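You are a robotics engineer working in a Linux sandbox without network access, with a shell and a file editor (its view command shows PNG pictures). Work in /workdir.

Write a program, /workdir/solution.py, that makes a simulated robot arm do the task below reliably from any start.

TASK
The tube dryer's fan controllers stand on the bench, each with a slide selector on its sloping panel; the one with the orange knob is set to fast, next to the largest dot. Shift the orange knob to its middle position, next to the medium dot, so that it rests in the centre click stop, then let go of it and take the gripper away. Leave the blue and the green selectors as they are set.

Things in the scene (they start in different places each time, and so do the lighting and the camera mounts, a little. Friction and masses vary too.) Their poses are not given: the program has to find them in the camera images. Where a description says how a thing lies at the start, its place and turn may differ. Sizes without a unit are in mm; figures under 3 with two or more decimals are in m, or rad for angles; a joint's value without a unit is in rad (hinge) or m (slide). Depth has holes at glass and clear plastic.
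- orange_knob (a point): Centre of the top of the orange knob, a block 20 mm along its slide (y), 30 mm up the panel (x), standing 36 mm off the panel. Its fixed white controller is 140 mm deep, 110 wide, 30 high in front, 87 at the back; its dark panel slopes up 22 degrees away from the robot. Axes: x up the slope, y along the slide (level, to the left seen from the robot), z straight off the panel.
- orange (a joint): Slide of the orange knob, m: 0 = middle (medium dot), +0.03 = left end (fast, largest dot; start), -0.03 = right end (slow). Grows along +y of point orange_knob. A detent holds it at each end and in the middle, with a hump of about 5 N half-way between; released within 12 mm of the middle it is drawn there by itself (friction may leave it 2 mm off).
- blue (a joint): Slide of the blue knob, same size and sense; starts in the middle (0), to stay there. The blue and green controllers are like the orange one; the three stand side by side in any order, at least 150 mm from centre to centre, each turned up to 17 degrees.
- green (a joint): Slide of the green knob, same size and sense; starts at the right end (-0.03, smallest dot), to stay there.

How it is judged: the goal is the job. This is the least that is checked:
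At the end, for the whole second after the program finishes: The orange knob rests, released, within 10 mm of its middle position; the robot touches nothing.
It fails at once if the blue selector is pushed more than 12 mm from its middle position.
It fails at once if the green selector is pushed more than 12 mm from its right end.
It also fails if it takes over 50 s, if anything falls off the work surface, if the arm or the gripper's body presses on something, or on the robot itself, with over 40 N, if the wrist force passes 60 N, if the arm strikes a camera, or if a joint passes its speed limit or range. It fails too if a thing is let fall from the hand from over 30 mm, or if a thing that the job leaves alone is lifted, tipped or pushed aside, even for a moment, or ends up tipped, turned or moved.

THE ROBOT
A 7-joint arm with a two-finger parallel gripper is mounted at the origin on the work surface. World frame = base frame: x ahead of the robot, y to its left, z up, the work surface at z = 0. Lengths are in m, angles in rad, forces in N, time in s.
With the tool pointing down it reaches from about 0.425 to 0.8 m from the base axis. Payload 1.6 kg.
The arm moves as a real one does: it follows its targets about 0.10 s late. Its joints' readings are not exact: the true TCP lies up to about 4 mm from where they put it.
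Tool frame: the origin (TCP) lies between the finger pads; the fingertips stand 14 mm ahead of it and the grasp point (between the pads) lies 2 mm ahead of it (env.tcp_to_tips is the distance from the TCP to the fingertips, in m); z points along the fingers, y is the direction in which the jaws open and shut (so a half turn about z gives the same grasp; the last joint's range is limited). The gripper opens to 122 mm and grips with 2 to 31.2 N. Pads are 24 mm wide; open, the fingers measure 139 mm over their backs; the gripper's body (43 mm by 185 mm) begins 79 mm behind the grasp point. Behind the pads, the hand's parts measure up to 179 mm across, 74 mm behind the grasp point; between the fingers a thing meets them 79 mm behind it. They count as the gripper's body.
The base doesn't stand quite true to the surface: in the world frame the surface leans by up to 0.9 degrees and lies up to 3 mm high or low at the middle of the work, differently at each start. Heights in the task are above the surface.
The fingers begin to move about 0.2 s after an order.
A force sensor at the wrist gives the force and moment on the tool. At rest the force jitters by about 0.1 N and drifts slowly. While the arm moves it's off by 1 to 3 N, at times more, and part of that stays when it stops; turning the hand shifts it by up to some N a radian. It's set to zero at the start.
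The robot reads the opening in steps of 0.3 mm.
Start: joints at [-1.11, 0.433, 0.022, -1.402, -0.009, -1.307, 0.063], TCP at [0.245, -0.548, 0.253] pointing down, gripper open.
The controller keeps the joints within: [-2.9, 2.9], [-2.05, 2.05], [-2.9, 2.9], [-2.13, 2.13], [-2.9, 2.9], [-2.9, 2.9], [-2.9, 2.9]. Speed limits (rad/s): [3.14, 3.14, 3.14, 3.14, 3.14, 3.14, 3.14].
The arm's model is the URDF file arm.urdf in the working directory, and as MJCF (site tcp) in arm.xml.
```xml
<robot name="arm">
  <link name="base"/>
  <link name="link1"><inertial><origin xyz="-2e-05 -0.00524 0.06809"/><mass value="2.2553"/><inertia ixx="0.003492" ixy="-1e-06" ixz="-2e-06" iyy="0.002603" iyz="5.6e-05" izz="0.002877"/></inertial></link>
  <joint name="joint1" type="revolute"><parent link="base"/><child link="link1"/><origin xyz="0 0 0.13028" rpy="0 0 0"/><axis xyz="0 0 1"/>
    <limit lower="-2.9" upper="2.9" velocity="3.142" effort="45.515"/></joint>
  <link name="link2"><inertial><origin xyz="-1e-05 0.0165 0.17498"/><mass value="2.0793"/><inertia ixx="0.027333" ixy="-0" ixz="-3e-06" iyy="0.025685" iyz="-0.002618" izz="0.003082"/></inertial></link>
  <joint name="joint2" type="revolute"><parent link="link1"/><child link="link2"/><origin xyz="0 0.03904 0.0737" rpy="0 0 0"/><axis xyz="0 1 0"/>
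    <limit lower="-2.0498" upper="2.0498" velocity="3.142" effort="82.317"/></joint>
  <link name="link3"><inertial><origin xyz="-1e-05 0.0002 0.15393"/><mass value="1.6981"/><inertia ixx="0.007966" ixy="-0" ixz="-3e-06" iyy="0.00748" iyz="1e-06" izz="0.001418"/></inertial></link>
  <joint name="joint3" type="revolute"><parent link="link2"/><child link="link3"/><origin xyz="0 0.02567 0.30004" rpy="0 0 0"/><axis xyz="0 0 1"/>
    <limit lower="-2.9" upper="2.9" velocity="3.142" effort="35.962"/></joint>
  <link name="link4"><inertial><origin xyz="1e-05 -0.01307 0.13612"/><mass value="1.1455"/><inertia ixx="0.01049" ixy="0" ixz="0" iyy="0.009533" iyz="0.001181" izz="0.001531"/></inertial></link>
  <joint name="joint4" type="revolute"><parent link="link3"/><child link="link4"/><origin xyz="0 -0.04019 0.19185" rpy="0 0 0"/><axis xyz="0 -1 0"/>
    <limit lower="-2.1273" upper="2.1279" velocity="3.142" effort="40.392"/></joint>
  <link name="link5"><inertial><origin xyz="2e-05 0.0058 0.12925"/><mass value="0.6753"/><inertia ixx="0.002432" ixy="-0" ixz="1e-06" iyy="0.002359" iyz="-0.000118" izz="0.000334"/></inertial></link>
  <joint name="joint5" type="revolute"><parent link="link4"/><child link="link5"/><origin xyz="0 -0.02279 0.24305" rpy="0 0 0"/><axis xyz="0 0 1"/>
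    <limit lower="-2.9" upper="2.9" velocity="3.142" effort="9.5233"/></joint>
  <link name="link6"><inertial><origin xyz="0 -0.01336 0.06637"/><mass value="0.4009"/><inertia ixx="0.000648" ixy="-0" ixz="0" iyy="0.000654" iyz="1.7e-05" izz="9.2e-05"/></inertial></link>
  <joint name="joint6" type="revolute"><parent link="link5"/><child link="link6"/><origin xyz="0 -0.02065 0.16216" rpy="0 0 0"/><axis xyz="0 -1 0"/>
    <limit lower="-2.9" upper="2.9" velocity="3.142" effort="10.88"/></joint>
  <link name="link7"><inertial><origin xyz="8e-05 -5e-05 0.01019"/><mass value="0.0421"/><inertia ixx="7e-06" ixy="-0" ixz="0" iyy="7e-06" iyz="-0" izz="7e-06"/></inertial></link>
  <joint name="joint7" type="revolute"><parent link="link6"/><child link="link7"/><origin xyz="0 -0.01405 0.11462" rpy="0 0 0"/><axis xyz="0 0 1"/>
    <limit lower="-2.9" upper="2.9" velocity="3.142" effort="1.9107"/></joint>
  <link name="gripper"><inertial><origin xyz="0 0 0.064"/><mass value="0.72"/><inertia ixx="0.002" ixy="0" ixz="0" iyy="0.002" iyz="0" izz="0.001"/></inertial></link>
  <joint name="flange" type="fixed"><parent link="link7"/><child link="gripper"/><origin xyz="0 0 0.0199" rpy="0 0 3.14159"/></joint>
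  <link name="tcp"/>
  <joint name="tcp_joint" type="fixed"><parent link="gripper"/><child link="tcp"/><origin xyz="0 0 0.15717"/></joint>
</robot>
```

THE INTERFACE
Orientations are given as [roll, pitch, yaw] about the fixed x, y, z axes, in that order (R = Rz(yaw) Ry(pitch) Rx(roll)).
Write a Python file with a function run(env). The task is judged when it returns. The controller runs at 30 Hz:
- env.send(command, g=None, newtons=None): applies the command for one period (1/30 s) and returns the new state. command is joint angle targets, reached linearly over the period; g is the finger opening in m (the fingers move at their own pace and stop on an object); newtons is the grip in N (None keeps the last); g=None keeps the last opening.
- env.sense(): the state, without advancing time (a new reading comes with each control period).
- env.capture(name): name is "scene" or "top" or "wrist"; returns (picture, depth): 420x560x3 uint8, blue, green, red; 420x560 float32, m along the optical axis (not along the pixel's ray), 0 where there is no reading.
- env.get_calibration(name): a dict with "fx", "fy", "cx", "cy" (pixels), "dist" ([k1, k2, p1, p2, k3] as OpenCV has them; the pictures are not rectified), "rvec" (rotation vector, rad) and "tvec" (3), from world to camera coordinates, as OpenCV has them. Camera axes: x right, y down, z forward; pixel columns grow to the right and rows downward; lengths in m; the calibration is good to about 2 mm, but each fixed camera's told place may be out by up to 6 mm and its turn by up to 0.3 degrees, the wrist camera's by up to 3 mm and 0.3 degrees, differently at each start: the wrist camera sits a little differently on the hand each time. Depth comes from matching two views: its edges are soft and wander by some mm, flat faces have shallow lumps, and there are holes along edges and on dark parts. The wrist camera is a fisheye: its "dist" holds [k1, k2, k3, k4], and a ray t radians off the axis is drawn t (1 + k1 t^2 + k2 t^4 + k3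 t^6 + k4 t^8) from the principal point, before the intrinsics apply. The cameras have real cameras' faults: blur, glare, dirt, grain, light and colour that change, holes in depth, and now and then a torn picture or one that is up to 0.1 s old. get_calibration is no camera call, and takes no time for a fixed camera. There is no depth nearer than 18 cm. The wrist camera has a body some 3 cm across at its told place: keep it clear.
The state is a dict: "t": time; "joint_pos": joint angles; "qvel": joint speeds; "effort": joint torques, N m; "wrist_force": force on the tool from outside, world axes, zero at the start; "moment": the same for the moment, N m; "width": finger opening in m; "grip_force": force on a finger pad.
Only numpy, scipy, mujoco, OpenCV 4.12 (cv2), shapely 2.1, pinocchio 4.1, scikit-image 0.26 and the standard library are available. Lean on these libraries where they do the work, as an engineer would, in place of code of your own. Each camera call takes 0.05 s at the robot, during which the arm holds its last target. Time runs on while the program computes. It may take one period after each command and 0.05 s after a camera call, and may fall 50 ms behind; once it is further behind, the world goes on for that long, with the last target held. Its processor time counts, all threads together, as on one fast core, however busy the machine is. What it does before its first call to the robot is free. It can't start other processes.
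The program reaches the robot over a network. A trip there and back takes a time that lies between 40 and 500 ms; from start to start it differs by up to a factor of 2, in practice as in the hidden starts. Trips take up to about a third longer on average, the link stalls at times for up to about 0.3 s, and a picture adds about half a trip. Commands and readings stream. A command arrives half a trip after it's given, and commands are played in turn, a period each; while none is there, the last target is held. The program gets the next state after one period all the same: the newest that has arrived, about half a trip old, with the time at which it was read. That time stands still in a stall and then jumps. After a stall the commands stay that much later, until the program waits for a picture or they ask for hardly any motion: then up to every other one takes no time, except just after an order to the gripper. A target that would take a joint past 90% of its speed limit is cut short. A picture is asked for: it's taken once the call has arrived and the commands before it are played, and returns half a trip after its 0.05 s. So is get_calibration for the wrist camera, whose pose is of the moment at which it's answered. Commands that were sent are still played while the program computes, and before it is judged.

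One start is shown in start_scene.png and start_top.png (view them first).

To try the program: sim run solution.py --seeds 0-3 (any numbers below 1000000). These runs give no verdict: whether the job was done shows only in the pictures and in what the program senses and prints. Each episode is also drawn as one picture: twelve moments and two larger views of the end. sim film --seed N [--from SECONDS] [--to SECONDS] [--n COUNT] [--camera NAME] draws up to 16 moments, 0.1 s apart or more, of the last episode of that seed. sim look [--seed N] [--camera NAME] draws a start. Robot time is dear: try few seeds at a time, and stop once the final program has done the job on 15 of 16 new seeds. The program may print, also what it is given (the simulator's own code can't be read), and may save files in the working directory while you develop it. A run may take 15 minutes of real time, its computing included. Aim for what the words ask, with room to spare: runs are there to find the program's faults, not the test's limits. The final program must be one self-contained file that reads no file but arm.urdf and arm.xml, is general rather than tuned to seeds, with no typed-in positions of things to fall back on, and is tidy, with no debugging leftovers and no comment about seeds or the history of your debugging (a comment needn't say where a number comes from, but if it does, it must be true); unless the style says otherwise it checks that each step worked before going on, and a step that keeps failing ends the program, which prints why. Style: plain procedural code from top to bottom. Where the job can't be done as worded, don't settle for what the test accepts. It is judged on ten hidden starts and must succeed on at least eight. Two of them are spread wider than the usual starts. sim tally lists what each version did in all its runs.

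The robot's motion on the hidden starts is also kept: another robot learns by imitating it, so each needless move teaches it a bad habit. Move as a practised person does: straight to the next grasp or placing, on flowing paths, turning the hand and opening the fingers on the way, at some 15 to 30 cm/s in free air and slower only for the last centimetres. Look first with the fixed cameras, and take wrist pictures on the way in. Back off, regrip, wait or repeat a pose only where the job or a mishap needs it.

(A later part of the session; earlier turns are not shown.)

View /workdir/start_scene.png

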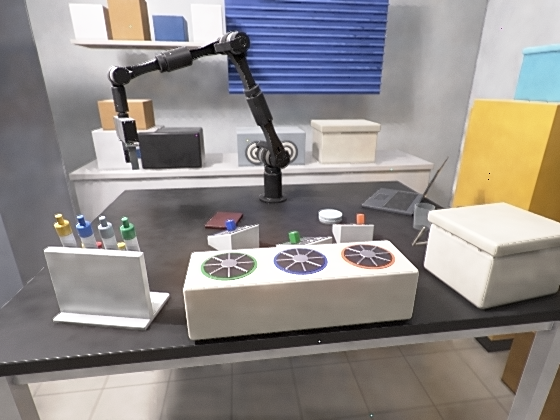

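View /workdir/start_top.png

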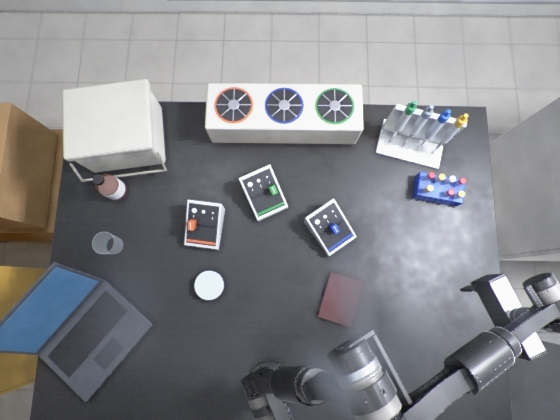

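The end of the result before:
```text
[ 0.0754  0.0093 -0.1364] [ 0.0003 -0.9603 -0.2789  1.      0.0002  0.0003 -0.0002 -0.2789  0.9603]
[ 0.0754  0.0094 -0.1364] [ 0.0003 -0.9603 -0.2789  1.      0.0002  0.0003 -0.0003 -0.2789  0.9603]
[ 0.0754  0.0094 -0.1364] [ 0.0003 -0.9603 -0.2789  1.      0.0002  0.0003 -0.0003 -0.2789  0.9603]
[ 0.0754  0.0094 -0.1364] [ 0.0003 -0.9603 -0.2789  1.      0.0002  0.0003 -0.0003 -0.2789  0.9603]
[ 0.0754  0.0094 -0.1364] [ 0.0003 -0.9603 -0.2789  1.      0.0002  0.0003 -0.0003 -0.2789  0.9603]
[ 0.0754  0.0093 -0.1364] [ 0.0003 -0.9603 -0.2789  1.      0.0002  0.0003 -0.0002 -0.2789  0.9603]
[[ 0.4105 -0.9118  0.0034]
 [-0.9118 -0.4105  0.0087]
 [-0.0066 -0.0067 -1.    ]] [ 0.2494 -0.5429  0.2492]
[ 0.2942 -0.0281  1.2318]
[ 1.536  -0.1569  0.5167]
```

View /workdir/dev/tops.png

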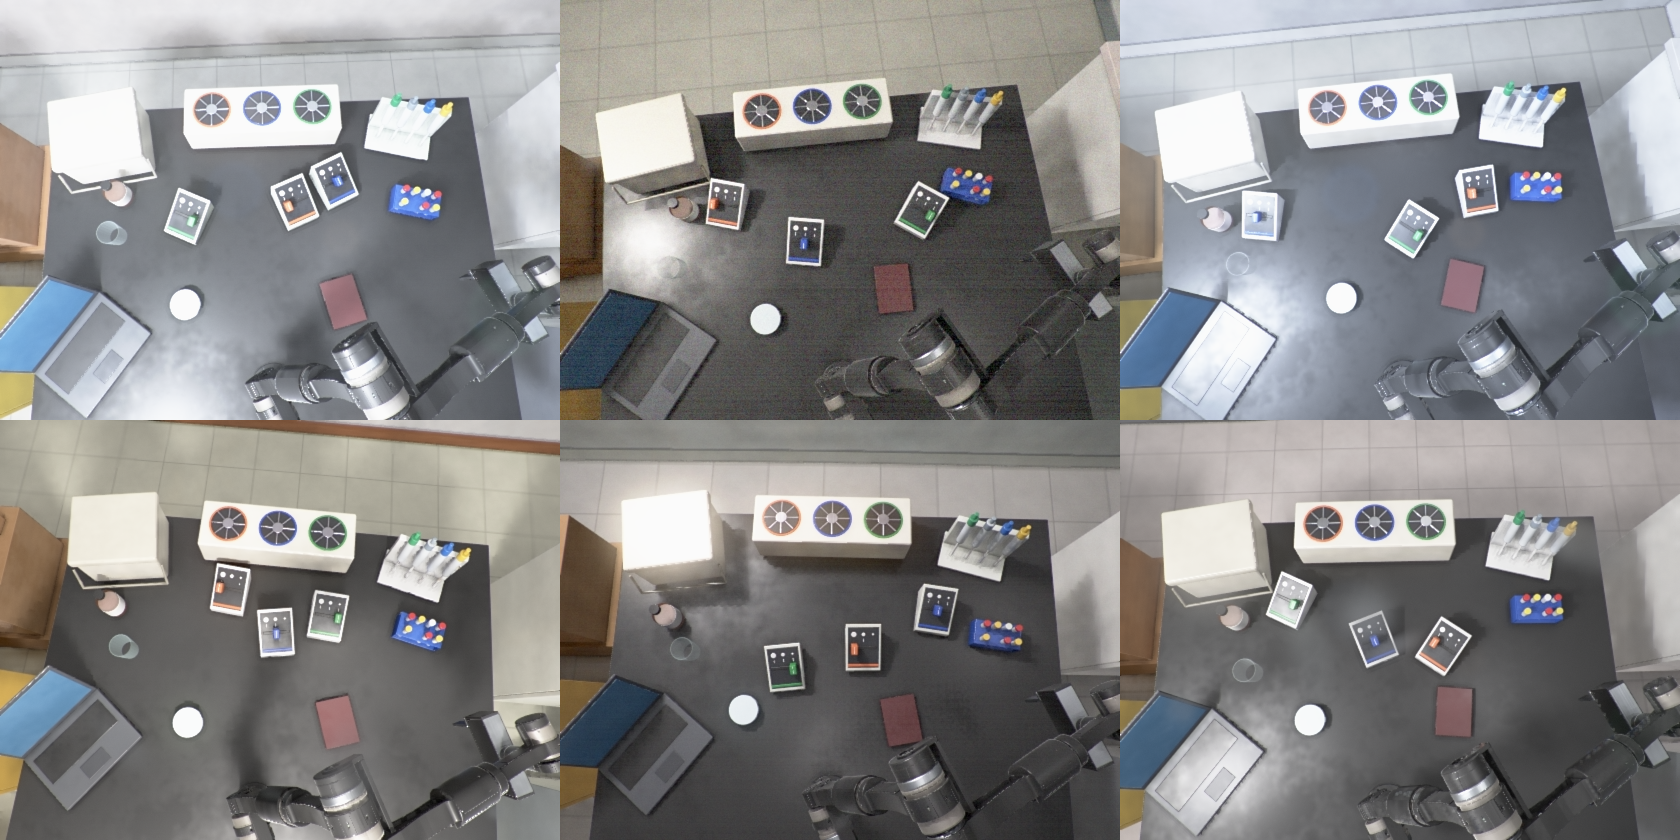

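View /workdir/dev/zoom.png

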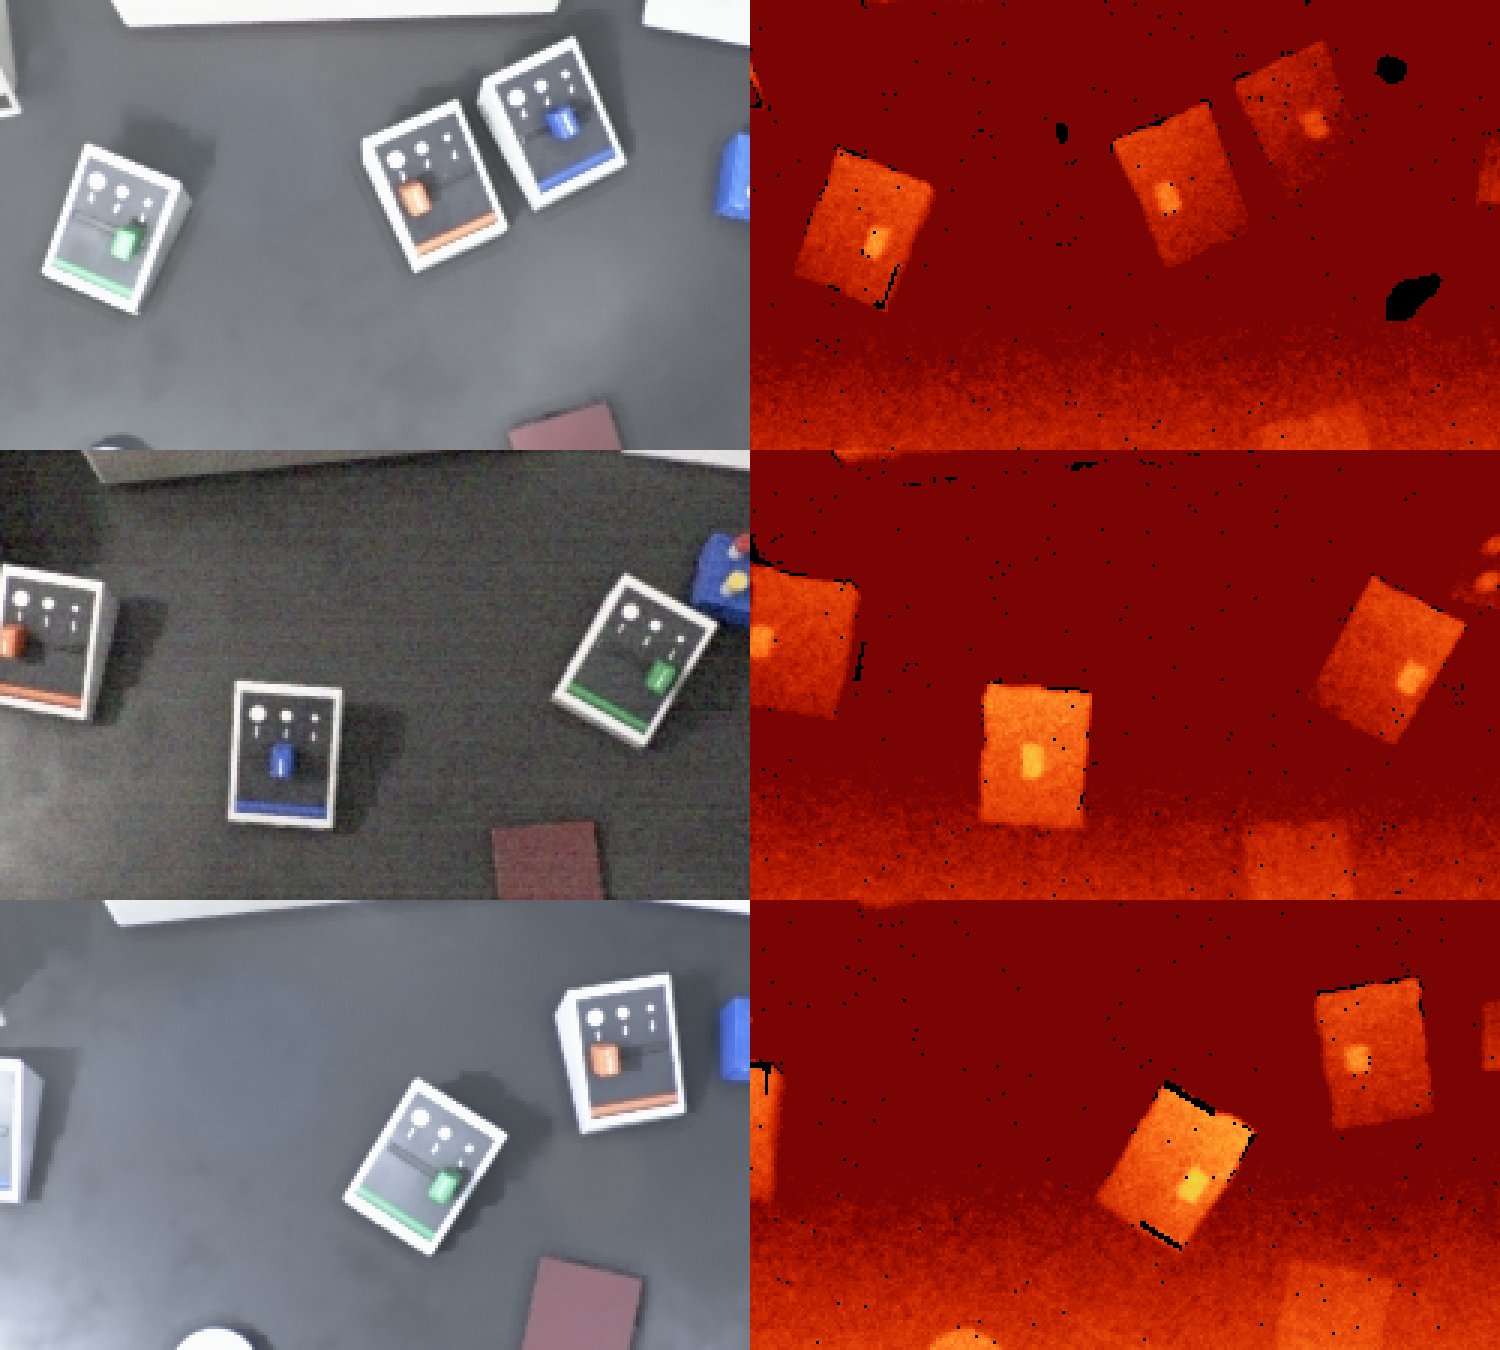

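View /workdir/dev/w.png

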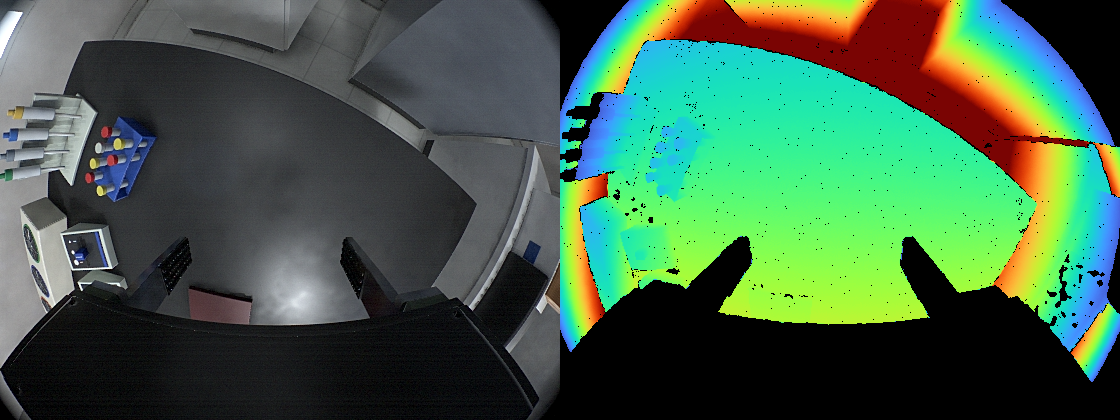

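```bash
cd /workdir; cat > dev/h.py <<'E'
import pickle,glob,cv2,numpy as np
fs=sorted(glob.glob('dev/p*.pkl'))
out=[]
for f in fs:
    d=pickle.load(open(f,'rb'));(im,z),c=d['top']
    K=np.array([[c['fx'],0,c['cx']],[0,c['fy'],c['cy']],[0,0,1]])
    uv=np.stack(np.meshgrid(np.arange(560.),np.arange(420.)),-1).reshape(-1,1,2)
    r=cv2.undistortPoints(uv,K,c['dist']).reshape(420,560,2)
    P=np.dstack([r,np.ones((420,560))])*z[...,None]
    R=cv2.Rodrigues(c['rvec'])[0];P=(P-c['tvec'])@R
    h=cv2.applyColorMap(np.clip(P[...,2]/.25*255,0,255).astype('u1'),cv2.COLORMAP_TURBO);h[z==0]=0;out.append(h)
    hsv=cv2.cvtColor(im,cv2.COLOR_BGR2HSV)
    m=((hsv[...,0]<20)|(hsv[...,0]>176))&(hsv[...,1]>70)&(hsv[...,2]>80)&(z>0)&(P[...,2]>0)&(P[...,2]<.2)&(P[...,0]>.2)
    n,l=cv2.connectedComponents(m.astype('u1'))
    print(f)
    for i in range(1,n):
        if (l==i).sum()>10: print((l==i).sum(),np.median(P[l==i],0).round(3),np.median(hsv[l==i],0),np.percentile(P[l==i][:,2],90).round(3))
cv2.imwrite('dev/h.png',np.vstack([np.hstack(out[:3]),np.hstack(out[3:6])]))
E
python dev/h.py
```

View /workdir/dev/h.png

```text
dev/p15832.pkl
21 [ 0.572 -0.542  0.073] [178. 124. 225.] 0.086
52 [ 0.554 -0.056  0.079] [ 10.  78. 216.] 0.088
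74 [ 0.516 -0.106  0.034] [ 12.  78. 244.] 0.039
dev/p37699.pkl
319 [0.861 0.159 0.148] [  8.  95. 199.] 0.152
32 [ 0.629 -0.444  0.083] [  2.  124.5 167.5] 0.091
24 [ 0.591 -0.537  0.085] [177.  138.  176.5] 0.093
14 [ 0.557 -0.484  0.083] [178.5 143.  187. ] 0.093
96 [0.6   0.345 0.094] [  9. 107. 182.] 0.104
128 [0.55  0.334 0.043] [  8.  103.  198.5] 0.05
1469 [ 0.28  -0.191  0.012] [  3.  87. 112.] 0.017
dev/p39511.pkl
15 [ 0.582 -0.56   0.078] [177. 128. 222.] 0.082
61 [ 0.556 -0.271  0.077] [  9.  82. 236.] 0.087
73 [ 0.511 -0.31   0.032] [  8.  79. 230.] 0.037
dev/p49690.pkl
295 [0.851 0.164 0.138] [  8.  91. 202.] 0.142
90 [0.663 0.177 0.08 ] [  9.  96. 206.] 0.092
111 [0.617 0.154 0.036] [ 10.  94. 218.] 0.043
29 [ 0.63  -0.447  0.08 ] [  1. 129. 208.] 0.093
25 [ 0.607 -0.547  0.08 ] [  1. 132. 215.] 0.092
13 [ 0.564 -0.495  0.089] [178. 138. 235.] 0.094
649 [ 0.297 -0.214  0.017] [  0.  72. 166.] 0.022
dev/p6378.pkl
12 [0.912 0.188 0.15 ] [  7.  75. 184.] 0.155
180 [0.833 0.137 0.148] [ 10.   86.  211.5] 0.153
24 [ 0.548 -0.482  0.092] [178.5 134.  190. ] 0.095
32 [ 0.539 -0.592  0.079] [177.  126.5 165. ] 0.093
11 [ 0.493 -0.539  0.089] [177. 131. 190.] 0.092
107 [ 0.458 -0.066  0.084] [  8. 126. 168.] 0.093
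131 [ 0.412 -0.092  0.039] [  7. 123. 141.] 0.044
1220 [ 0.256 -0.222  0.011] [178.  84. 101.] 0.015
dev/p7495.pkl
305 [0.858 0.173 0.149] [  8.  92. 197.] 0.153
24 [ 0.632 -0.448  0.089] [178. 136. 198.] 0.094
34 [ 0.63  -0.552  0.085] [  0.  139.  187.5] 0.097
12 [ 0.581 -0.507  0.093] [178. 147. 207.] 0.095
86 [ 0.496 -0.152  0.083] [  8.5  95.  204.5] 0.099
114 [ 0.441 -0.152  0.042] [  8.  92. 207.] 0.046
31 [ 0.233 -0.162  0.02 ] [178.  72. 126.] 0.023
```

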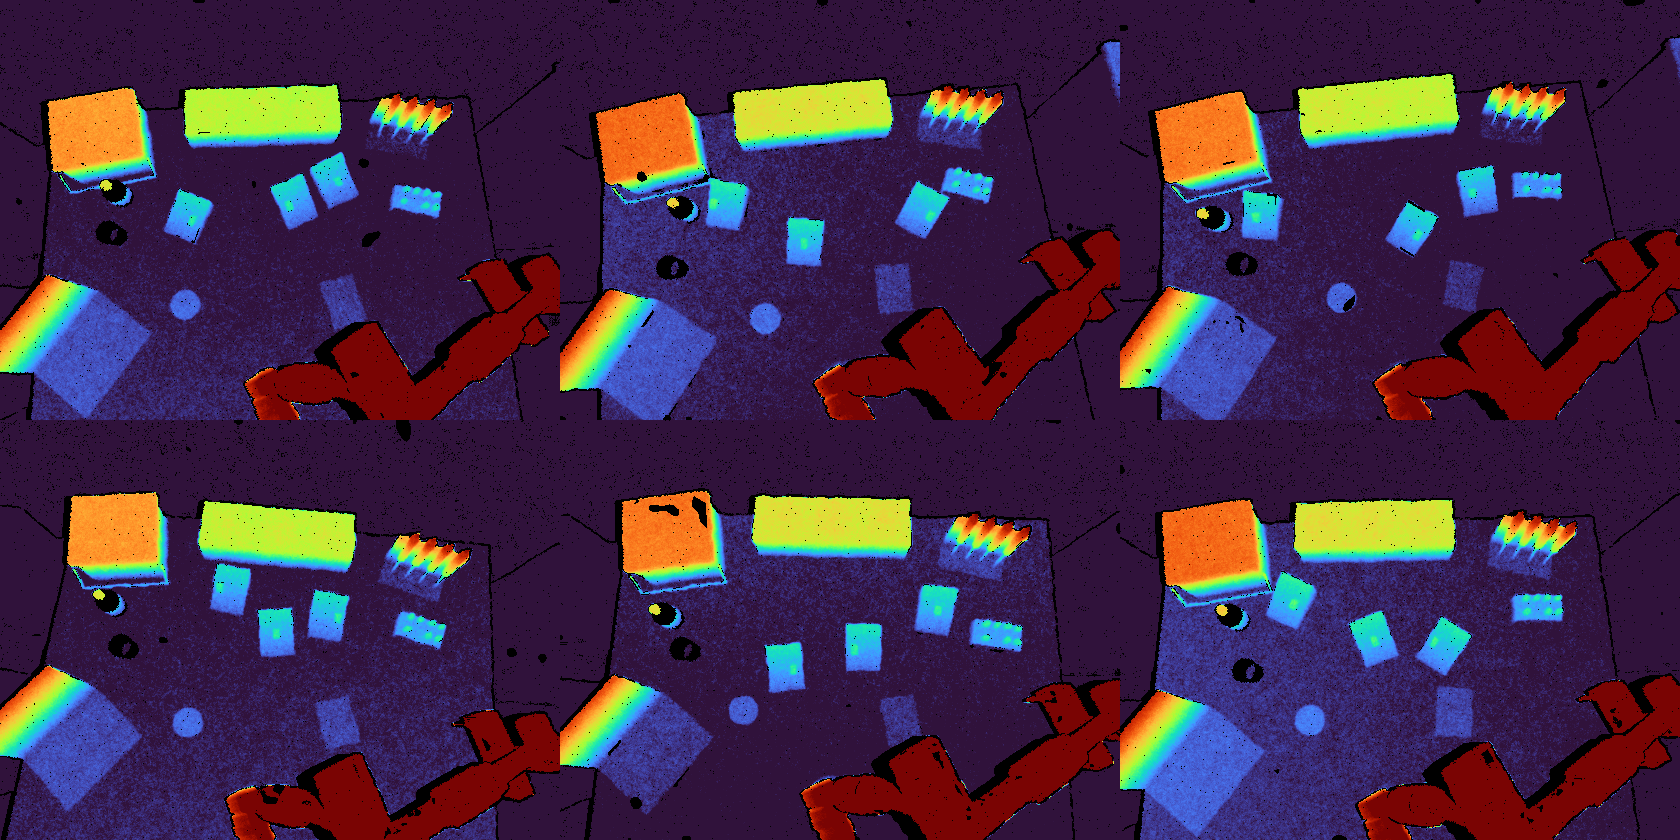

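```bash
cd /workdir; cat > dev/v0.py <<'E'
import cv2, mujoco, numpy as np, pickle
from scipy.spatial.transform import Rotation
DT=1/30; SLOPE=np.radians(22)
MODEL=mujoco.MjModel.from_xml_path('arm.xml'); DATA=mujoco.MjData(MODEL)
def fk(q):
    DATA.qpos[:]=q; mujoco.mj_kinematics(MODEL,DATA)
    return DATA.site_xpos[0].copy(),DATA.site_xmat[0].reshape(3,3).copy()
def ik(p,R,q):
    q=q.copy();J=np.zeros((6,7));lim=MODEL.jnt_range[:,1]-.06
    for _ in range(60):
        a,B=fk(q);e=np.r_[p-a,Rotation.from_matrix(R@B.T).as_rotvec()]
        if np.linalg.norm(e)<1e-4: return q
        mujoco.mj_comPos(MODEL,DATA);mujoco.mj_jacSite(MODEL,DATA,J[:3],J[3:],0)
        J[:,2]=0
        s=J.T@np.linalg.solve(J@J.T+1e-4*np.eye(6),e)
        q=np.clip(q+s*min(1,.4/np.abs(s).max()),-lim,lim)
def axes(yaw,t=SLOPE): return Rotation.from_euler('ZY',[yaw,-t]).as_matrix()
def top(im,z,c):
    K=np.array([[c['fx'],0,c['cx']],[0,c['fy'],c['cy']],[0,0,1]])
    uv=np.stack(np.meshgrid(np.arange(560.),np.arange(420.)),-1).reshape(-1,1,2)
    r=cv2.undistortPoints(uv,K,c['dist']).reshape(420,560,2)
    P=(np.dstack([r,np.ones((420,560))])*z[...,None]-c['tvec'])@cv2.Rodrigues(c['rvec'])[0]
    hsv=cv2.cvtColor(im,cv2.COLOR_BGR2HSV)
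    m=(hsv[...,0]<20)&(hsv[...,0]>4)&(hsv[...,1]>60)&(hsv[...,2]>80)&(z>0)&(P[...,2]>.06)&(P[...,2]<.12)&(np.hypot(P[...,0],P[...,1])<.8)
    n,l,st,_=cv2.connectedComponentsWithStats(m.astype('u1'))
    k=np.median(P[l==1+np.argmax(st[1:,4])],0)
    Q=P[z>0]-k;Q=Q[(np.hypot(Q[:,0],Q[:,1])<.09)&(Q[:,2]>-.075)]
    best=max((np.histogram(Q@axes(y)[:,2],np.arange(-.05,-.01,.006)+o)[0].max(),y) for y in np.radians(np.arange(-60,60,2)) for o in(0,.003))
    return k,best[1]
def run(env):
    d={}
    d['wc0']=env.get_calibration('wrist');d['q0']=q=env.sense()['joint_pos']
    c=env.get_calibration('top');d['top']=(env.capture('top'),c)
    k,yaw=top(*d['top'][0],c);print(k,np.degrees(yaw),np.degrees(np.arctan2(k[1],k[0])))
    for t in(22,15,8,0,-8):
        R=axes(yaw,np.radians(t))@np.diag([1,-1,-1])
        g=ik(k-[0,0,.01],R,q)
        if g is not None: break
    h=ik(k-R[:,2]*.08,R,g);print(t,h)
    n=int(30*(np.linalg.norm(fk(h)[0]-fk(q)[0])/.18))
    for s in np.linspace(0,1,n): env.send(q+(h-q)*(s**3*(10-15*s+6*s*s)),g=.055)
    for i in range(12):
        s=env.send(h)
        if i%3==2: print(round(s['t'],2),((fk(s['joint_pos'])[0]-fk(h)[0])*1e3).round(1))
    d['wrist']=(env.capture('wrist'),env.get_calibration('wrist'));d['s']=env.sense();d['k']=k;d['yaw']=yaw
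    print((d['s']['joint_pos']-h).round(4),d['s']['wrist_force'])
    pickle.dump(d,open('/workdir/dev/h%d.pkl'%(abs(int(c['tvec'][0]*1e6))),'wb'))
E
sim run dev/v0.py --seeds 0-3
python - <<'E'
import pickle,glob,cv2,numpy as np
def dv(z,a,b): 
    i=cv2.applyColorMap(np.clip((z-a)/(b-a)*255,0,255).astype('u1'),cv2.COLORMAP_TURBO); i[z==0]=0; return i
r=[]
for f in sorted(glob.glob('dev/h*.pkl')):
    im,z=pickle.load(open(f,'rb'))['wrist'][0]; r.append(cv2.resize(np.vstack([im[90:310,170:390],dv(z,.18,.34)[90:310,170:390]]),None,fx=2.2,fy=2.2))
cv2.imwrite('dev/w.png',np.hstack(r))
E
```

View /workdir/dev/w.png

```text
seed 0: ran (5.97 s)
  peaks (forces smoothed over 0.04 s; joint_speed as a share of its limit): {'wrist_N': 2.06, 'joint_speed': 0.23}
  printed:
    [ 0.49637239 -0.15059208  0.0852632 ] -32.0 -16.877024974904188
    8 [-0.21681612  0.26516551  0.02571909 -1.90007295 -0.07555277 -0.84732013
      0.41247656]
    3.37 [-0.4 -6.6  1.8]
    3.45 [ 0.1 -1.7  0.9]
    3.58 [0.4 1.1 0.2]
    3.66 [0.1 0.6 0.1]
    [ 0.0011 -0.0001 -0.0004  0.0001 -0.0002  0.     -0.0002] [-2.58166341  0.0942436  -1.12914674]
seed 1: ran (6.83 s)
  peaks (forces smoothed over 0.04 s; joint_speed as a share of its limit): {'wrist_N': 0.61, 'joint_speed': 0.21}
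  printed:
    [ 0.54879087 -0.05752713  0.07666276] 29.999999999999996 -5.984187979374663
    22 [-0.24270277  0.2673872   0.02587576 -1.95441344  0.40736091 -0.67191292
     -1.03154053]
    3.96 [  0.1 -14.1   3.6]
    4.06 [ 0.1 -7.1  2.1]
    4.11 [ 0.  -4.7  1.5]
    4.21 [-0.1 -1.6  0.6]
    [ 0.0001 -0.      0.0006  0.     -0.0001 -0.     -0.0002] [-0.85770988  4.01370817  0.96946715]
seed 2: ran (8.53 s)
  peaks (forces smoothed over 0.04 s; joint_speed as a share of its limit): {'wrist_N': 2.46, 'joint_speed': 0.22}
  printed:
    [0.60027088 0.34552869 0.09284218] -18.0 29.92564652765226
    22 [ 0.72458215  0.52798854  0.02559537 -1.56824086 -0.44708765 -0.90077815
      1.3147633 ]
    6.1 [ 1.4 -2.8  0.2]
    6.2 [ 0.6 -1.2  0. ]
    6.31 [ 0.1 -0.1 -0. ]
    6.38 [-0.   0.1 -0. ]
    [-0.0003 -0.     -0.0002 -0.     -0.     -0.      0.    ] [0.23801894 0.5535085  0.18650703]
seed 3: ran (6.32 s)
  peaks (forces smoothed over 0.04 s; joint_speed as a share of its limit): {'wrist_N': 0.99, 'joint_speed': 0.23}
  printed:
    [ 0.45814908 -0.06622522  0.08630426] -2.0 -8.22510479457502
    0 [-0.09362436  0.2488712   0.02565969 -1.90304418 -0.00756239 -0.98976507
     -0.02968914]
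    3.66 [  2.5 -10.3   2.5]
    3.76 [ 1.7 -2.1  1.2]
    3.86 [ 0.7 -0.6  0.5]
    4.01 [0.4 1.1 0. ]
    [ 0.0007  0.      0.      0.0001 -0.0003  0.0001 -0.0006] [-1.49477523  0.18857687 -0.30488906]
seed 0 drawn, picture: /workdir/pics/film_10_0.png
seed 1 drawn, picture: /workdir/pics/film_10_1.png
seed 2 drawn, picture: /workdir/pics/film_10_2.png
seed 3 drawn, picture: /workdir/pics/film_10_3.png
4 run
```

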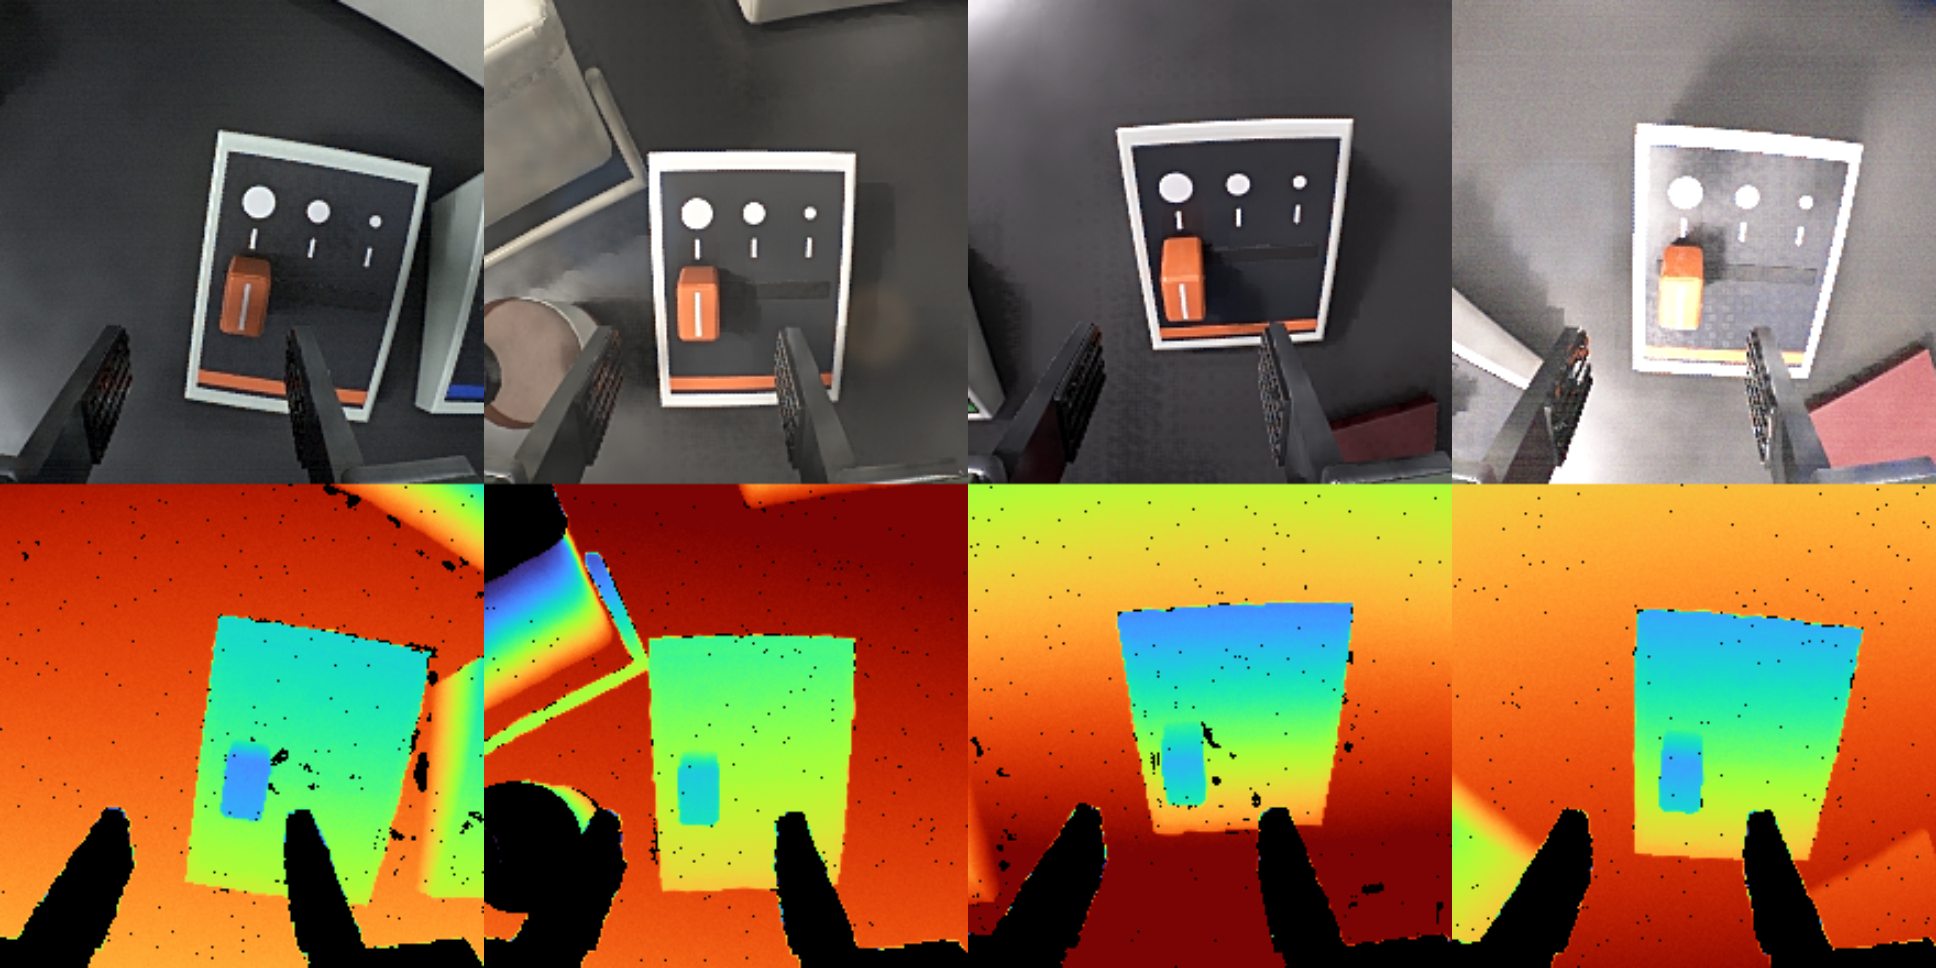

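```bash
cd /workdir; cat > solution.py <<'E'
"""Slide the orange fan selector from its fast stop to its middle stop.

The top camera finds the controller, a wrist picture from just above the knob
refines its pose, the hand pinches the knob, slides it, lets go and lifts away,
and a last wrist picture checks where the knob rests.

Panel frame: origin at the centre of the sloping face, x up the slope, y along
the slide to the left, z off the face. Lengths are in m.
"""
import cv2
import mujoco
import numpy as np
from scipy import ndimage
from scipy.spatial.distance import cdist
from scipy.spatial.transform import Rotation

DT = 1 / 30
IMAGE_SHAPE = (420, 560)
TRIES = 3

SLOPE = np.radians(22)
FACE_SIZE = np.array([0.140 / np.cos(SLOPE), 0.110])
KNOB_SIZE = np.array([0.030, 0.020, 0.036])
SLOT_X = -0.012          # the slide's place up the slope, in the panel frame
CENTRED = 0.004          # a knob seen this near the middle is in its click stop

GRASP_HEIGHT = 0.027     # TCP above the face
HOVER = 0.090            # TCP back from the grasp; keeps the knob in depth range
JAW_GAP = 0.015          # between each open pad and the knob
GRIP_FORCE = 15.0
FORCE_LIMIT = 25.0
CLEARANCE = 0.020        # wanted between the hand and its surroundings
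BODY_CORNER = np.array([0.0215, 0.0925, -0.072])   # underside of the hand, tool frame

# Grips in order of preference, as (tilt from the vertical, turn about the fingers).
# Jaws along the slide allow any tilt, which near controllers need for reach; jaws
# across it turn the hand's long side away from a tall neighbour.
GRIPS = [(np.radians(tilt), 0.0) for tilt in (22, 15, 8, 0, -8)]
GRIPS += [(SLOPE, np.pi / 2), (SLOPE, -np.pi / 2)]

MODEL = mujoco.MjModel.from_xml_path("arm.xml")
DATA = mujoco.MjData(MODEL)


class StepFailed(Exception):
    """A step that could not be done; the message says why."""


# ---------------------------------------------------------------- kinematics

def tool_pose(q):
    """Position and rotation of the TCP at joint angles q."""
    DATA.qpos[:] = q
    mujoco.mj_kinematics(MODEL, DATA)
    tcp = DATA.site("tcp")
    return tcp.xpos.copy(), tcp.xmat.reshape(3, 3).copy()


def solve_ik(position, rotation, q, margin=0.04):
    """Joint angles near q for a tool pose, with joint 3 held; None if out of reach."""
    limit = MODEL.jnt_range[:, 1] - margin
    jacobian = np.zeros((6, 7))
    for _ in range(50):
        p, r = tool_pose(q)
        error = np.r_[position - p, Rotation.from_matrix(rotation @ r.T).as_rotvec()]
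        if np.linalg.norm(error) < 5e-5:
            return q
        mujoco.mj_comPos(MODEL, DATA)
        mujoco.mj_jacSite(MODEL, DATA, jacobian[:3], jacobian[3:], MODEL.site("tcp").id)
        jacobian[:, 2] = 0
        step = jacobian.T @ np.linalg.solve(jacobian @ jacobian.T + 1e-4 * np.eye(6), error)
        q = np.clip(q + step / max(1.0, np.abs(step).max() / 0.4), -limit, limit)
    return None


def sloped_axes(yaw, slope=SLOPE):
    """Axes (as columns) of a face that rises by slope in the direction yaw."""
    return Rotation.from_euler("ZY", [yaw, -slope]).as_matrix()


# ---------------------------------------------------------------- perception

def pixel_rays(calibration):
    """Each pixel's ray in camera axes, scaled to unit depth."""
    c = calibration
    matrix = np.array([[c["fx"], 0, c["cx"]], [0, c["fy"], c["cy"]], [0, 0, 1]])
    dist = np.asarray(c["dist"], float)
    pixels = np.dstack(np.indices(IMAGE_SHAPE, float)[::-1]).reshape(-1, 1, 2)
    undistort = cv2.fisheye.undistortPoints if len(dist) == 4 else cv2.undistortPoints
    xy = undistort(pixels, matrix, dist).reshape(*IMAGE_SHAPE, 2)
    return np.dstack([xy, np.ones(IMAGE_SHAPE)]).astype(np.float32)


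def camera_pose(calibration):
    """Position and rotation of a camera in the world."""
    rotation = Rotation.from_rotvec(calibration["rvec"]).as_matrix().T
    return -rotation @ calibration["tvec"], rotation


def make_view(picture, depth, rays, eye, rotation):
    """A picture with each pixel's world ray and point (NaN without depth)."""
    depth = cv2.medianBlur(depth, 3)
    rays = cv2.transform(rays, rotation)
    points = rays * np.where(depth > 0, depth, np.nan)[..., None] + eye.astype(np.float32)
    return {"picture": picture, "eye": eye, "rays": rays, "points": points}


def crop_view(view, centre, radius):
    """The part of a view that shows the surroundings of a point."""
    near = np.linalg.norm(view["points"][::4, ::4] - centre, axis=2) < radius
    x, y, w, h = 4 * np.array(cv2.boundingRect(near.astype(np.uint8)))
    return {key: value if key == "eye" else value[y:y + h, x:x + w] for key, value in view.items()}


def fit_panel(view, near, tolerance):
    """(centre, yaw) of the controller face at or under a point; None if there is none."""
    offsets = view["points"] - near
    distance = np.linalg.norm(offsets, axis=2)
    raised = view["points"][..., 2] > 0.02
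    close = raised & (distance < 0.08)
    if close.sum() < 200:
        return None

    # The plane of the known slope that holds the most points.
    sample = offsets[close][::1 + close.sum() // 1000]
    normals = sloped_axes_normals = np.array([sloped_axes(a)[:, 2] for a in np.radians(np.arange(-72, 73, 6))])
    levels = np.arange(-0.056, 0.016, 0.002)
    votes = (np.abs((normals @ sample.T)[:, None] - levels[:, None]) < tolerance).sum(axis=2)
    i, j = np.unravel_index(votes.argmax(), votes.shape)
    normal, anchor = normals[i], normals[i] * levels[j]

    # Grow it into the whole connected face.
    for _ in range(3):
        flat = raised & (distance < 0.16) & (np.abs((offsets - anchor) @ normal) < tolerance)
        labels, _ = ndimage.label(ndimage.binary_opening(flat, np.ones((3, 3))))
        counts = np.bincount(labels[close], minlength=2)[1:]
        if counts.max() < 100:
            return None
        face = offsets[labels == 1 + counts.argmax()].astype(float)
        anchor = face.mean(axis=0)
        normal = np.linalg.eigh(np.cov(face.T))[1][:, 0]
        normal *= np.sign(normal[2])
    if abs(np.arccos(normal[2]) - SLOPE) > np.radians(6):
        return None

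    # Its outline gives the turn and the centre.
    yaw = np.arctan2(-normal[1], -normal[0])
    outline = (face - anchor) @ sloped_axes(yaw)[:, :2]
    angle = cv2.minAreaRect(outline.astype(np.float32))[2]
    yaw += np.radians((angle + 45) % 90 - 45) * np.cos(SLOPE)
    axes = sloped_axes(yaw)[:, :2]
    low, high = np.percentile((face - anchor) @ axes, [0.5, 99.5], axis=0)
    if np.abs(high - low - FACE_SIZE).max() > 2 * tolerance:
        return None
    return near + anchor + axes @ (low + high) / 2, yaw


def read_slide(view, panel):
    """The slide value at which a knob's outline covers the most orange; None without orange."""
    centre, yaw = panel
    axes = sloped_axes(yaw)
    eye = (view["eye"] - centre) @ axes
    rays = view["rays"].reshape(-1, 3) @ axes
    blue, _, red = view["picture"].reshape(-1, 3).astype(float).T
    warmth = (red - blue) / (red + blue + 40)

    # The span of y over which each ray crosses the space that the knob slides in.
    at_x = (SLOT_X + np.array([[-0.5], [0.5]]) * KNOB_SIZE[0] - eye[0]) / rays[:, 0]
    at_z = (np.array([[0.0], [KNOB_SIZE[2]]]) - eye[2]) / rays[:, 2]
    enter = np.maximum(at_x.min(axis=0), at_z.min(axis=0))
    leave = np.minimum(at_x.max(axis=0), at_z.max(axis=0))
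    span = np.sort(eye[1] + np.array([enter, leave]) * rays[:, 1], axis=0)
    crossing = (enter < leave) & (span[0] < FACE_SIZE[1] / 2) & (span[1] > -FACE_SIZE[1] / 2)
    if crossing.sum() < 100:
        return None
    span, warmth = span[:, crossing], warmth[crossing]

    slides = np.arange(-0.040, 0.0401, 0.0005)[:, None]
    covered = (span[0] < slides + KNOB_SIZE[1] / 2) & (span[1] > slides - KNOB_SIZE[1] / 2)
    score = covered @ (warmth - np.median(warmth)) / np.maximum(covered.sum(axis=1), 1)
    if score.max() < 0.05:
        return None
    return float(slides[score > 0.93 * score.max()].mean())


def find_selector(view, near, tolerance):
    """(panel, slide value) of the orange selector at a point; None if it is not there."""
    view = crop_view(view, near, 0.16)
    panel = fit_panel(view, near, tolerance)
    slide = None if panel is None else read_slide(view, panel)
    return None if slide is None else (panel, slide)


def orange_spots(view):
    """Centres of the orange patches at the height of a controller, largest first."""
    hue, saturation, value = cv2.split(cv2.cvtColor(view["picture"], cv2.COLOR_BGR2HSV))
    height = view["points"][..., 2]
    orange = (hue > 2) & (hue < 26) & (saturation > 50) & (value > 60)
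    orange &= (height > 0.025) & (height < 0.125)
    _, labels, stats, _ = cv2.connectedComponentsWithStats(orange.astype(np.uint8))
    areas = stats[:, cv2.CC_STAT_AREA]
    for label in 1 + np.argsort(-areas[1:])[:20]:
        if areas[label] >= 8:
            yield np.median(view["points"][labels == label], axis=0)


def look_from_top(env):
    """The orange selector's panel and slide value, and the points of the whole scene."""
    calibration = env.get_calibration("top")
    rays = pixel_rays(calibration)
    for _ in range(TRIES):
        view = make_view(*env.capture("top"), rays, *camera_pose(calibration))
        for spot in orange_spots(view):
            found = find_selector(view, spot, 0.008)
            if found is not None:
                return *found, view["points"].reshape(-1, 3)
    raise StepFailed("the top camera shows no controller with an orange knob")


def wrist_camera(env):
    """The wrist camera's rays and its pose in the tool frame; the arm must be still."""
    calibration = env.get_calibration("wrist")
    eye, rotation = camera_pose(calibration)
    p, r = tool_pose(env.sense()["joint_pos"])
    return {"rays": pixel_rays(calibration), "eye": r.T @ (eye - p), "rotation": r.T @ rotation}


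def look_from_wrist(env, q, camera, panel):
    """The panel and slide value as seen from the hand, which has just arrived at q."""
    for _ in range(TRIES):
        for _ in range(6):   # the arm lags, and a picture may be a little old
            env.send(q)
        picture, depth = env.capture("wrist")
        p, r = tool_pose(env.sense()["joint_pos"])
        view = make_view(picture, depth, camera["rays"], p + r @ camera["eye"], r @ camera["rotation"])
        found = find_selector(view, panel[0], 0.004)
        if found is not None:
            return found
    raise StepFailed("the wrist camera does not show the orange selector")


# ---------------------------------------------------------------- planning

def grasp_pose(panel, slide, grip):
    """Tool pose that holds the knob at a slide value."""
    centre, yaw = panel
    tilt, turn = grip
    position = centre + sloped_axes(yaw) @ [SLOT_X, slide, GRASP_HEIGHT]
    return position, sloped_axes(yaw, tilt) @ Rotation.from_euler("XZ", [np.pi, turn]).as_matrix()


def hover_pose(panel, slide, grip):
    """Tool pose back along the fingers from the grasp."""
    position, rotation = grasp_pose(panel, slide, grip)
    return position - HOVER * rotation[:, 2], rotation


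def choose_grip(panel, slide, scene, camera, q):
    """The first grip in reach that keeps the hand clear, or else the clearest one."""
    around = np.linalg.norm(scene[:, :2] - panel[0][:2], axis=1) < 0.2
    tall = scene[around & (scene[:, 2] > panel[0][2] + 0.02) & (scene[:, 2] < 0.3)]
    underside = [BODY_CORNER * [x, y, 1] for x in (-1, 0, 1) for y in np.linspace(-1, 1, 13)]
    hand = np.array(underside + [camera["eye"] + [0.015, 0, 0.015]])
    options = []
    for grip in GRIPS:
        poses = [pose(panel, s, grip) for pose in (grasp_pose, hover_pose) for s in (slide, 0.0)]
        if any(solve_ik(p, r, q, margin=0.12) is None for p, r in poses):
            continue
        swept = np.vstack([hand @ r.T + p for p, r in poses])
        beside = cdist(swept[:, :2], tall[:, :2])
        above = np.maximum(swept[:, 2:] - tall[:, 2], 0)   # solid below what is seen
        gap = np.hypot(beside, above).min(initial=np.inf)
        if gap >= CLEARANCE:
            return grip
        options.append((gap, grip))
    if not options:
        raise StepFailed("the orange knob is out of reach")
    gap, grip = max(options)
    if gap < 0.005:
        raise StepFailed("there is no room for the hand at the orange knob")
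    return grip


def reach(pose, q):
    """Joint angles near q for a pose that the job needs."""
    q = solve_ik(*pose, q)
    if q is None:
        raise StepFailed("a pose at the orange knob is out of reach")
    return q


def progress(length, speed, speed_up, slow_down):
    """Share of a path done at each period, with smooth ramps of the given durations."""
    duration = max(length / speed + (speed_up + slow_down) / 2, speed_up + slow_down)
    t = np.arange(DT / 2, duration, DT)
    ramp = np.minimum(np.minimum(t / speed_up, (duration - t) / slow_down), 1)
    done = np.cumsum(1 - np.cos(np.pi * ramp))
    return done / done[-1]


def swing_path(q, goal):
    """Joint targets for one sweep through free air."""
    points = [tool_pose(q + s * (goal - q))[0] for s in np.linspace(0, 1, 20)]
    length = np.linalg.norm(np.diff(points, axis=0), axis=1).sum()
    return [q + s * (goal - q) for s in progress(length, 0.27, 0.5, 0.7)]


def line_path(q, pose, speed, speed_up, slow_down):
    """Joint targets to a nearby pose; turn and sideways offset are made up in the first part."""
    start, start_rotation = tool_pose(q)
    goal, rotation = pose
    turn = Rotation.from_matrix(rotation @ start_rotation.T).as_rotvec()
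    along = rotation[:, 2] * ((goal - start) @ rotation[:, 2])
    sideways = goal - start - along
    lead = 0.6 if np.linalg.norm(along) > np.linalg.norm(sideways) else None
    path = []
    for s in progress(np.linalg.norm(goal - start), speed, speed_up, slow_down):
        early = np.sin(np.pi / 2 * min(s / lead, 1)) if lead else s
        turned = Rotation.from_rotvec(early * turn).as_matrix() @ start_rotation
        q = reach((start + s * along + early * sideways, turned), q)
        path.append(q)
    return path


# ---------------------------------------------------------------- acting

def follow(env, path, opening=None, guarded=False):
    """Play joint targets; returns the last one sent and whether the path was finished."""
    at_rest = env.sense()["wrist_force"]
    for q in path:
        state = env.send(q, g=opening)
        if guarded and np.linalg.norm(state["wrist_force"] - at_rest) > FORCE_LIMIT:
            return q, False
    return q, True


def pinch(env, q, thickness):
    """Close the fingers; True if they stop on the knob."""
    for _ in range(75):
        state = env.send(q, g=0.0, newtons=GRIP_FORCE)
        if state["width"] < thickness - 0.005:
            return False
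        if state["grip_force"] > 0.4 * GRIP_FORCE and state["width"] < thickness + 0.012:
            return True
    return False


def release(env, q, opening):
    """Open the fingers until they are clear of the knob."""
    for _ in range(75):
        if env.send(q, g=opening)["width"] > opening - 1.5 * JAW_GAP:
            return
    raise StepFailed("the fingers do not open")


def centre_knob(env):
    """Do the whole job; returns the slide value seen at the end."""
    panel, slide, scene = look_from_top(env)
    camera = wrist_camera(env)
    q = env.sense()["joint_pos"]
    grip = choose_grip(panel, slide, scene, camera, q)
    thickness = KNOB_SIZE[1] if grip[1] == 0 else KNOB_SIZE[0]
    opening = thickness + 2 * JAW_GAP

    q, _ = follow(env, swing_path(q, reach(hover_pose(panel, slide, grip), q)), opening)
    panel, slide = look_from_wrist(env, q, camera, panel)

    for _ in range(TRIES):
        descent = line_path(q, grasp_pose(panel, slide, grip), 0.16, 0.3, 0.6)
        q, arrived = follow(env, descent, guarded=True)
        if not arrived:
            print("the hand met something on the way down")
        elif not pinch(env, q, thickness):
            print("the fingers did not close on the knob")
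        else:
            shift = line_path(q, grasp_pose(panel, 0.0, grip), 0.06, 0.3, 0.4)
            q, arrived = follow(env, shift, guarded=True)
            if not arrived:
                print("the knob resisted")
        release(env, q, opening)
        position, rotation = tool_pose(q)
        q, _ = follow(env, line_path(q, (position - HOVER * rotation[:, 2], rotation), 0.18, 0.4, 0.4))
        panel, slide = look_from_wrist(env, q, camera, panel)
        if abs(slide) < CENTRED:
            return slide
    raise StepFailed(f"after {TRIES} tries the knob is {slide * 1000:+.1f} mm from the middle")


def run(env):
    try:
        slide = centre_knob(env)
        print(f"done: the orange knob rests {slide * 1000:+.1f} mm from the middle")
    except StepFailed as reason:
        print(f"stopped: {reason}")
E
sed -i 's/normals = sloped_axes_normals = /normals = /' solution.py
cat > dev/off.py <<'E'
import sys;sys.path.insert(0,'.')
import pickle,glob,time,numpy as np,solution as S
np.set_printoptions(precision=4,suppress=True)
class E:
    def __init__(s,d): s.d=d
    def get_calibration(s,n): return s.d[n][1]
    def capture(s,n): return s.d[n][0]
    def sense(s): return s.d['s']
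def depthknob(v,p):
    Q=(v['points'].reshape(-1,3)-p[0])@S.sloped_axes(p[1])
    Q=Q[(abs(Q[:,0])<.06)&(abs(Q[:,1])<.05)&(Q[:,2]>.029)&(Q[:,2]<.05)]
    lo,hi=np.percentile(Q,[3,97],axis=0);return ((lo+hi)/2)[:2],np.median(Q[:,2]).round(4),(hi-lo)[:2]
for f in sorted(glob.glob('dev/[ph]*.pkl')):
    d=pickle.load(open(f,'rb'));e=E(d);t=time.process_time()
    p,s,sc=S.look_from_top(e);t1=time.process_time();cam=S.wrist_camera(e);t2=time.process_time()
    g=S.choose_grip(p,s,sc,cam,np.array([-1.11, 0.433, 0.022, -1.402, -0.009, -1.307, 0.063]));t3=time.process_time()
    print(f,p[0],np.degrees(p[1]).round(1),round(s,4),np.degrees(g),np.diff([t,t1,t2,t3]))
    if 'k' in d:
        t=time.process_time()
        v=S.make_view(*d['wrist'][0],cam['rays'],*S.camera_pose(d['wrist'][1]))
        r=S.find_selector(v,p[0],.004);t=time.process_time()-t
        print('   wrist',r[0][0],np.degrees(r[0][1]).round(1),round(r[1],4),depthknob(v,r[0]),round(t,3))
E
OMP_NUM_THREADS=1 python dev/off.py
```

```text
dev/h15832.pkl [ 0.565  -0.0857  0.0544] 22.0 0.0303 [15.  0.] [0.051  0.0121 0.0125]
   wrist [ 0.5717 -0.0939  0.0592] 21.6 0.03 (array([0.0001, 0.0295]), np.float64(0.0346), array([0.0283, 0.019 ])) 0.017
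dev/h37699.pkl [0.5982 0.319  0.0641] -17.4 0.03 [ 22. -90.] [0.0387 0.0121 0.0402]
   wrist [0.5953 0.3198 0.0601] -17.2 0.029 (array([-0.0004,  0.0284]), np.float64(0.0349), array([0.0289, 0.0185])) 0.016
dev/h6378.pkl [ 0.4645 -0.0954  0.0583] 1.2 0.0278 [-8.  0.] [0.0291 0.013  0.0225]
   wrist [ 0.4688 -0.0925  0.0569] 1.1 0.0293 (array([-0.0011,  0.0285]), np.float64(0.0344), array([0.0301, 0.018 ])) 0.016
dev/h7495.pkl [ 0.4846 -0.1814  0.0624] -34.4 0.0298 [0. 0.] [0.028  0.0126 0.0195]
   wrist [ 0.4842 -0.1823  0.0613] -35.2 0.0283 (array([0.0017, 0.0284]), np.float64(0.0347), array([0.0266, 0.018 ])) 0.017
dev/p15832.pkl [ 0.5646 -0.0842  0.0545] 22.9 0.028 [15.  0.] [0.0306 0.013  0.013 ]
dev/p37699.pkl [0.5985 0.3176 0.0642] -15.8 0.03 [ 22. -90.] [0.0314 0.0128 0.0423]
dev/p39511.pkl [ 0.5637 -0.3048  0.0524] 2.4 0.0273 [22.  0.] [0.03   0.013  0.0102]
dev/p49690.pkl [0.6668 0.1499 0.0555] -6.6 0.0285 [22.  0.] [0.0325 0.013  0.0138]
dev/p6378.pkl [ 0.4646 -0.0965  0.0585] 2.8 0.029 [-8.  0.] [0.0329 0.0132 0.0231]
dev/p7495.pkl [ 0.4853 -0.1801  0.062 ] -35.5 0.0285 [0. 0.] [0.03   0.0132 0.0203]
```

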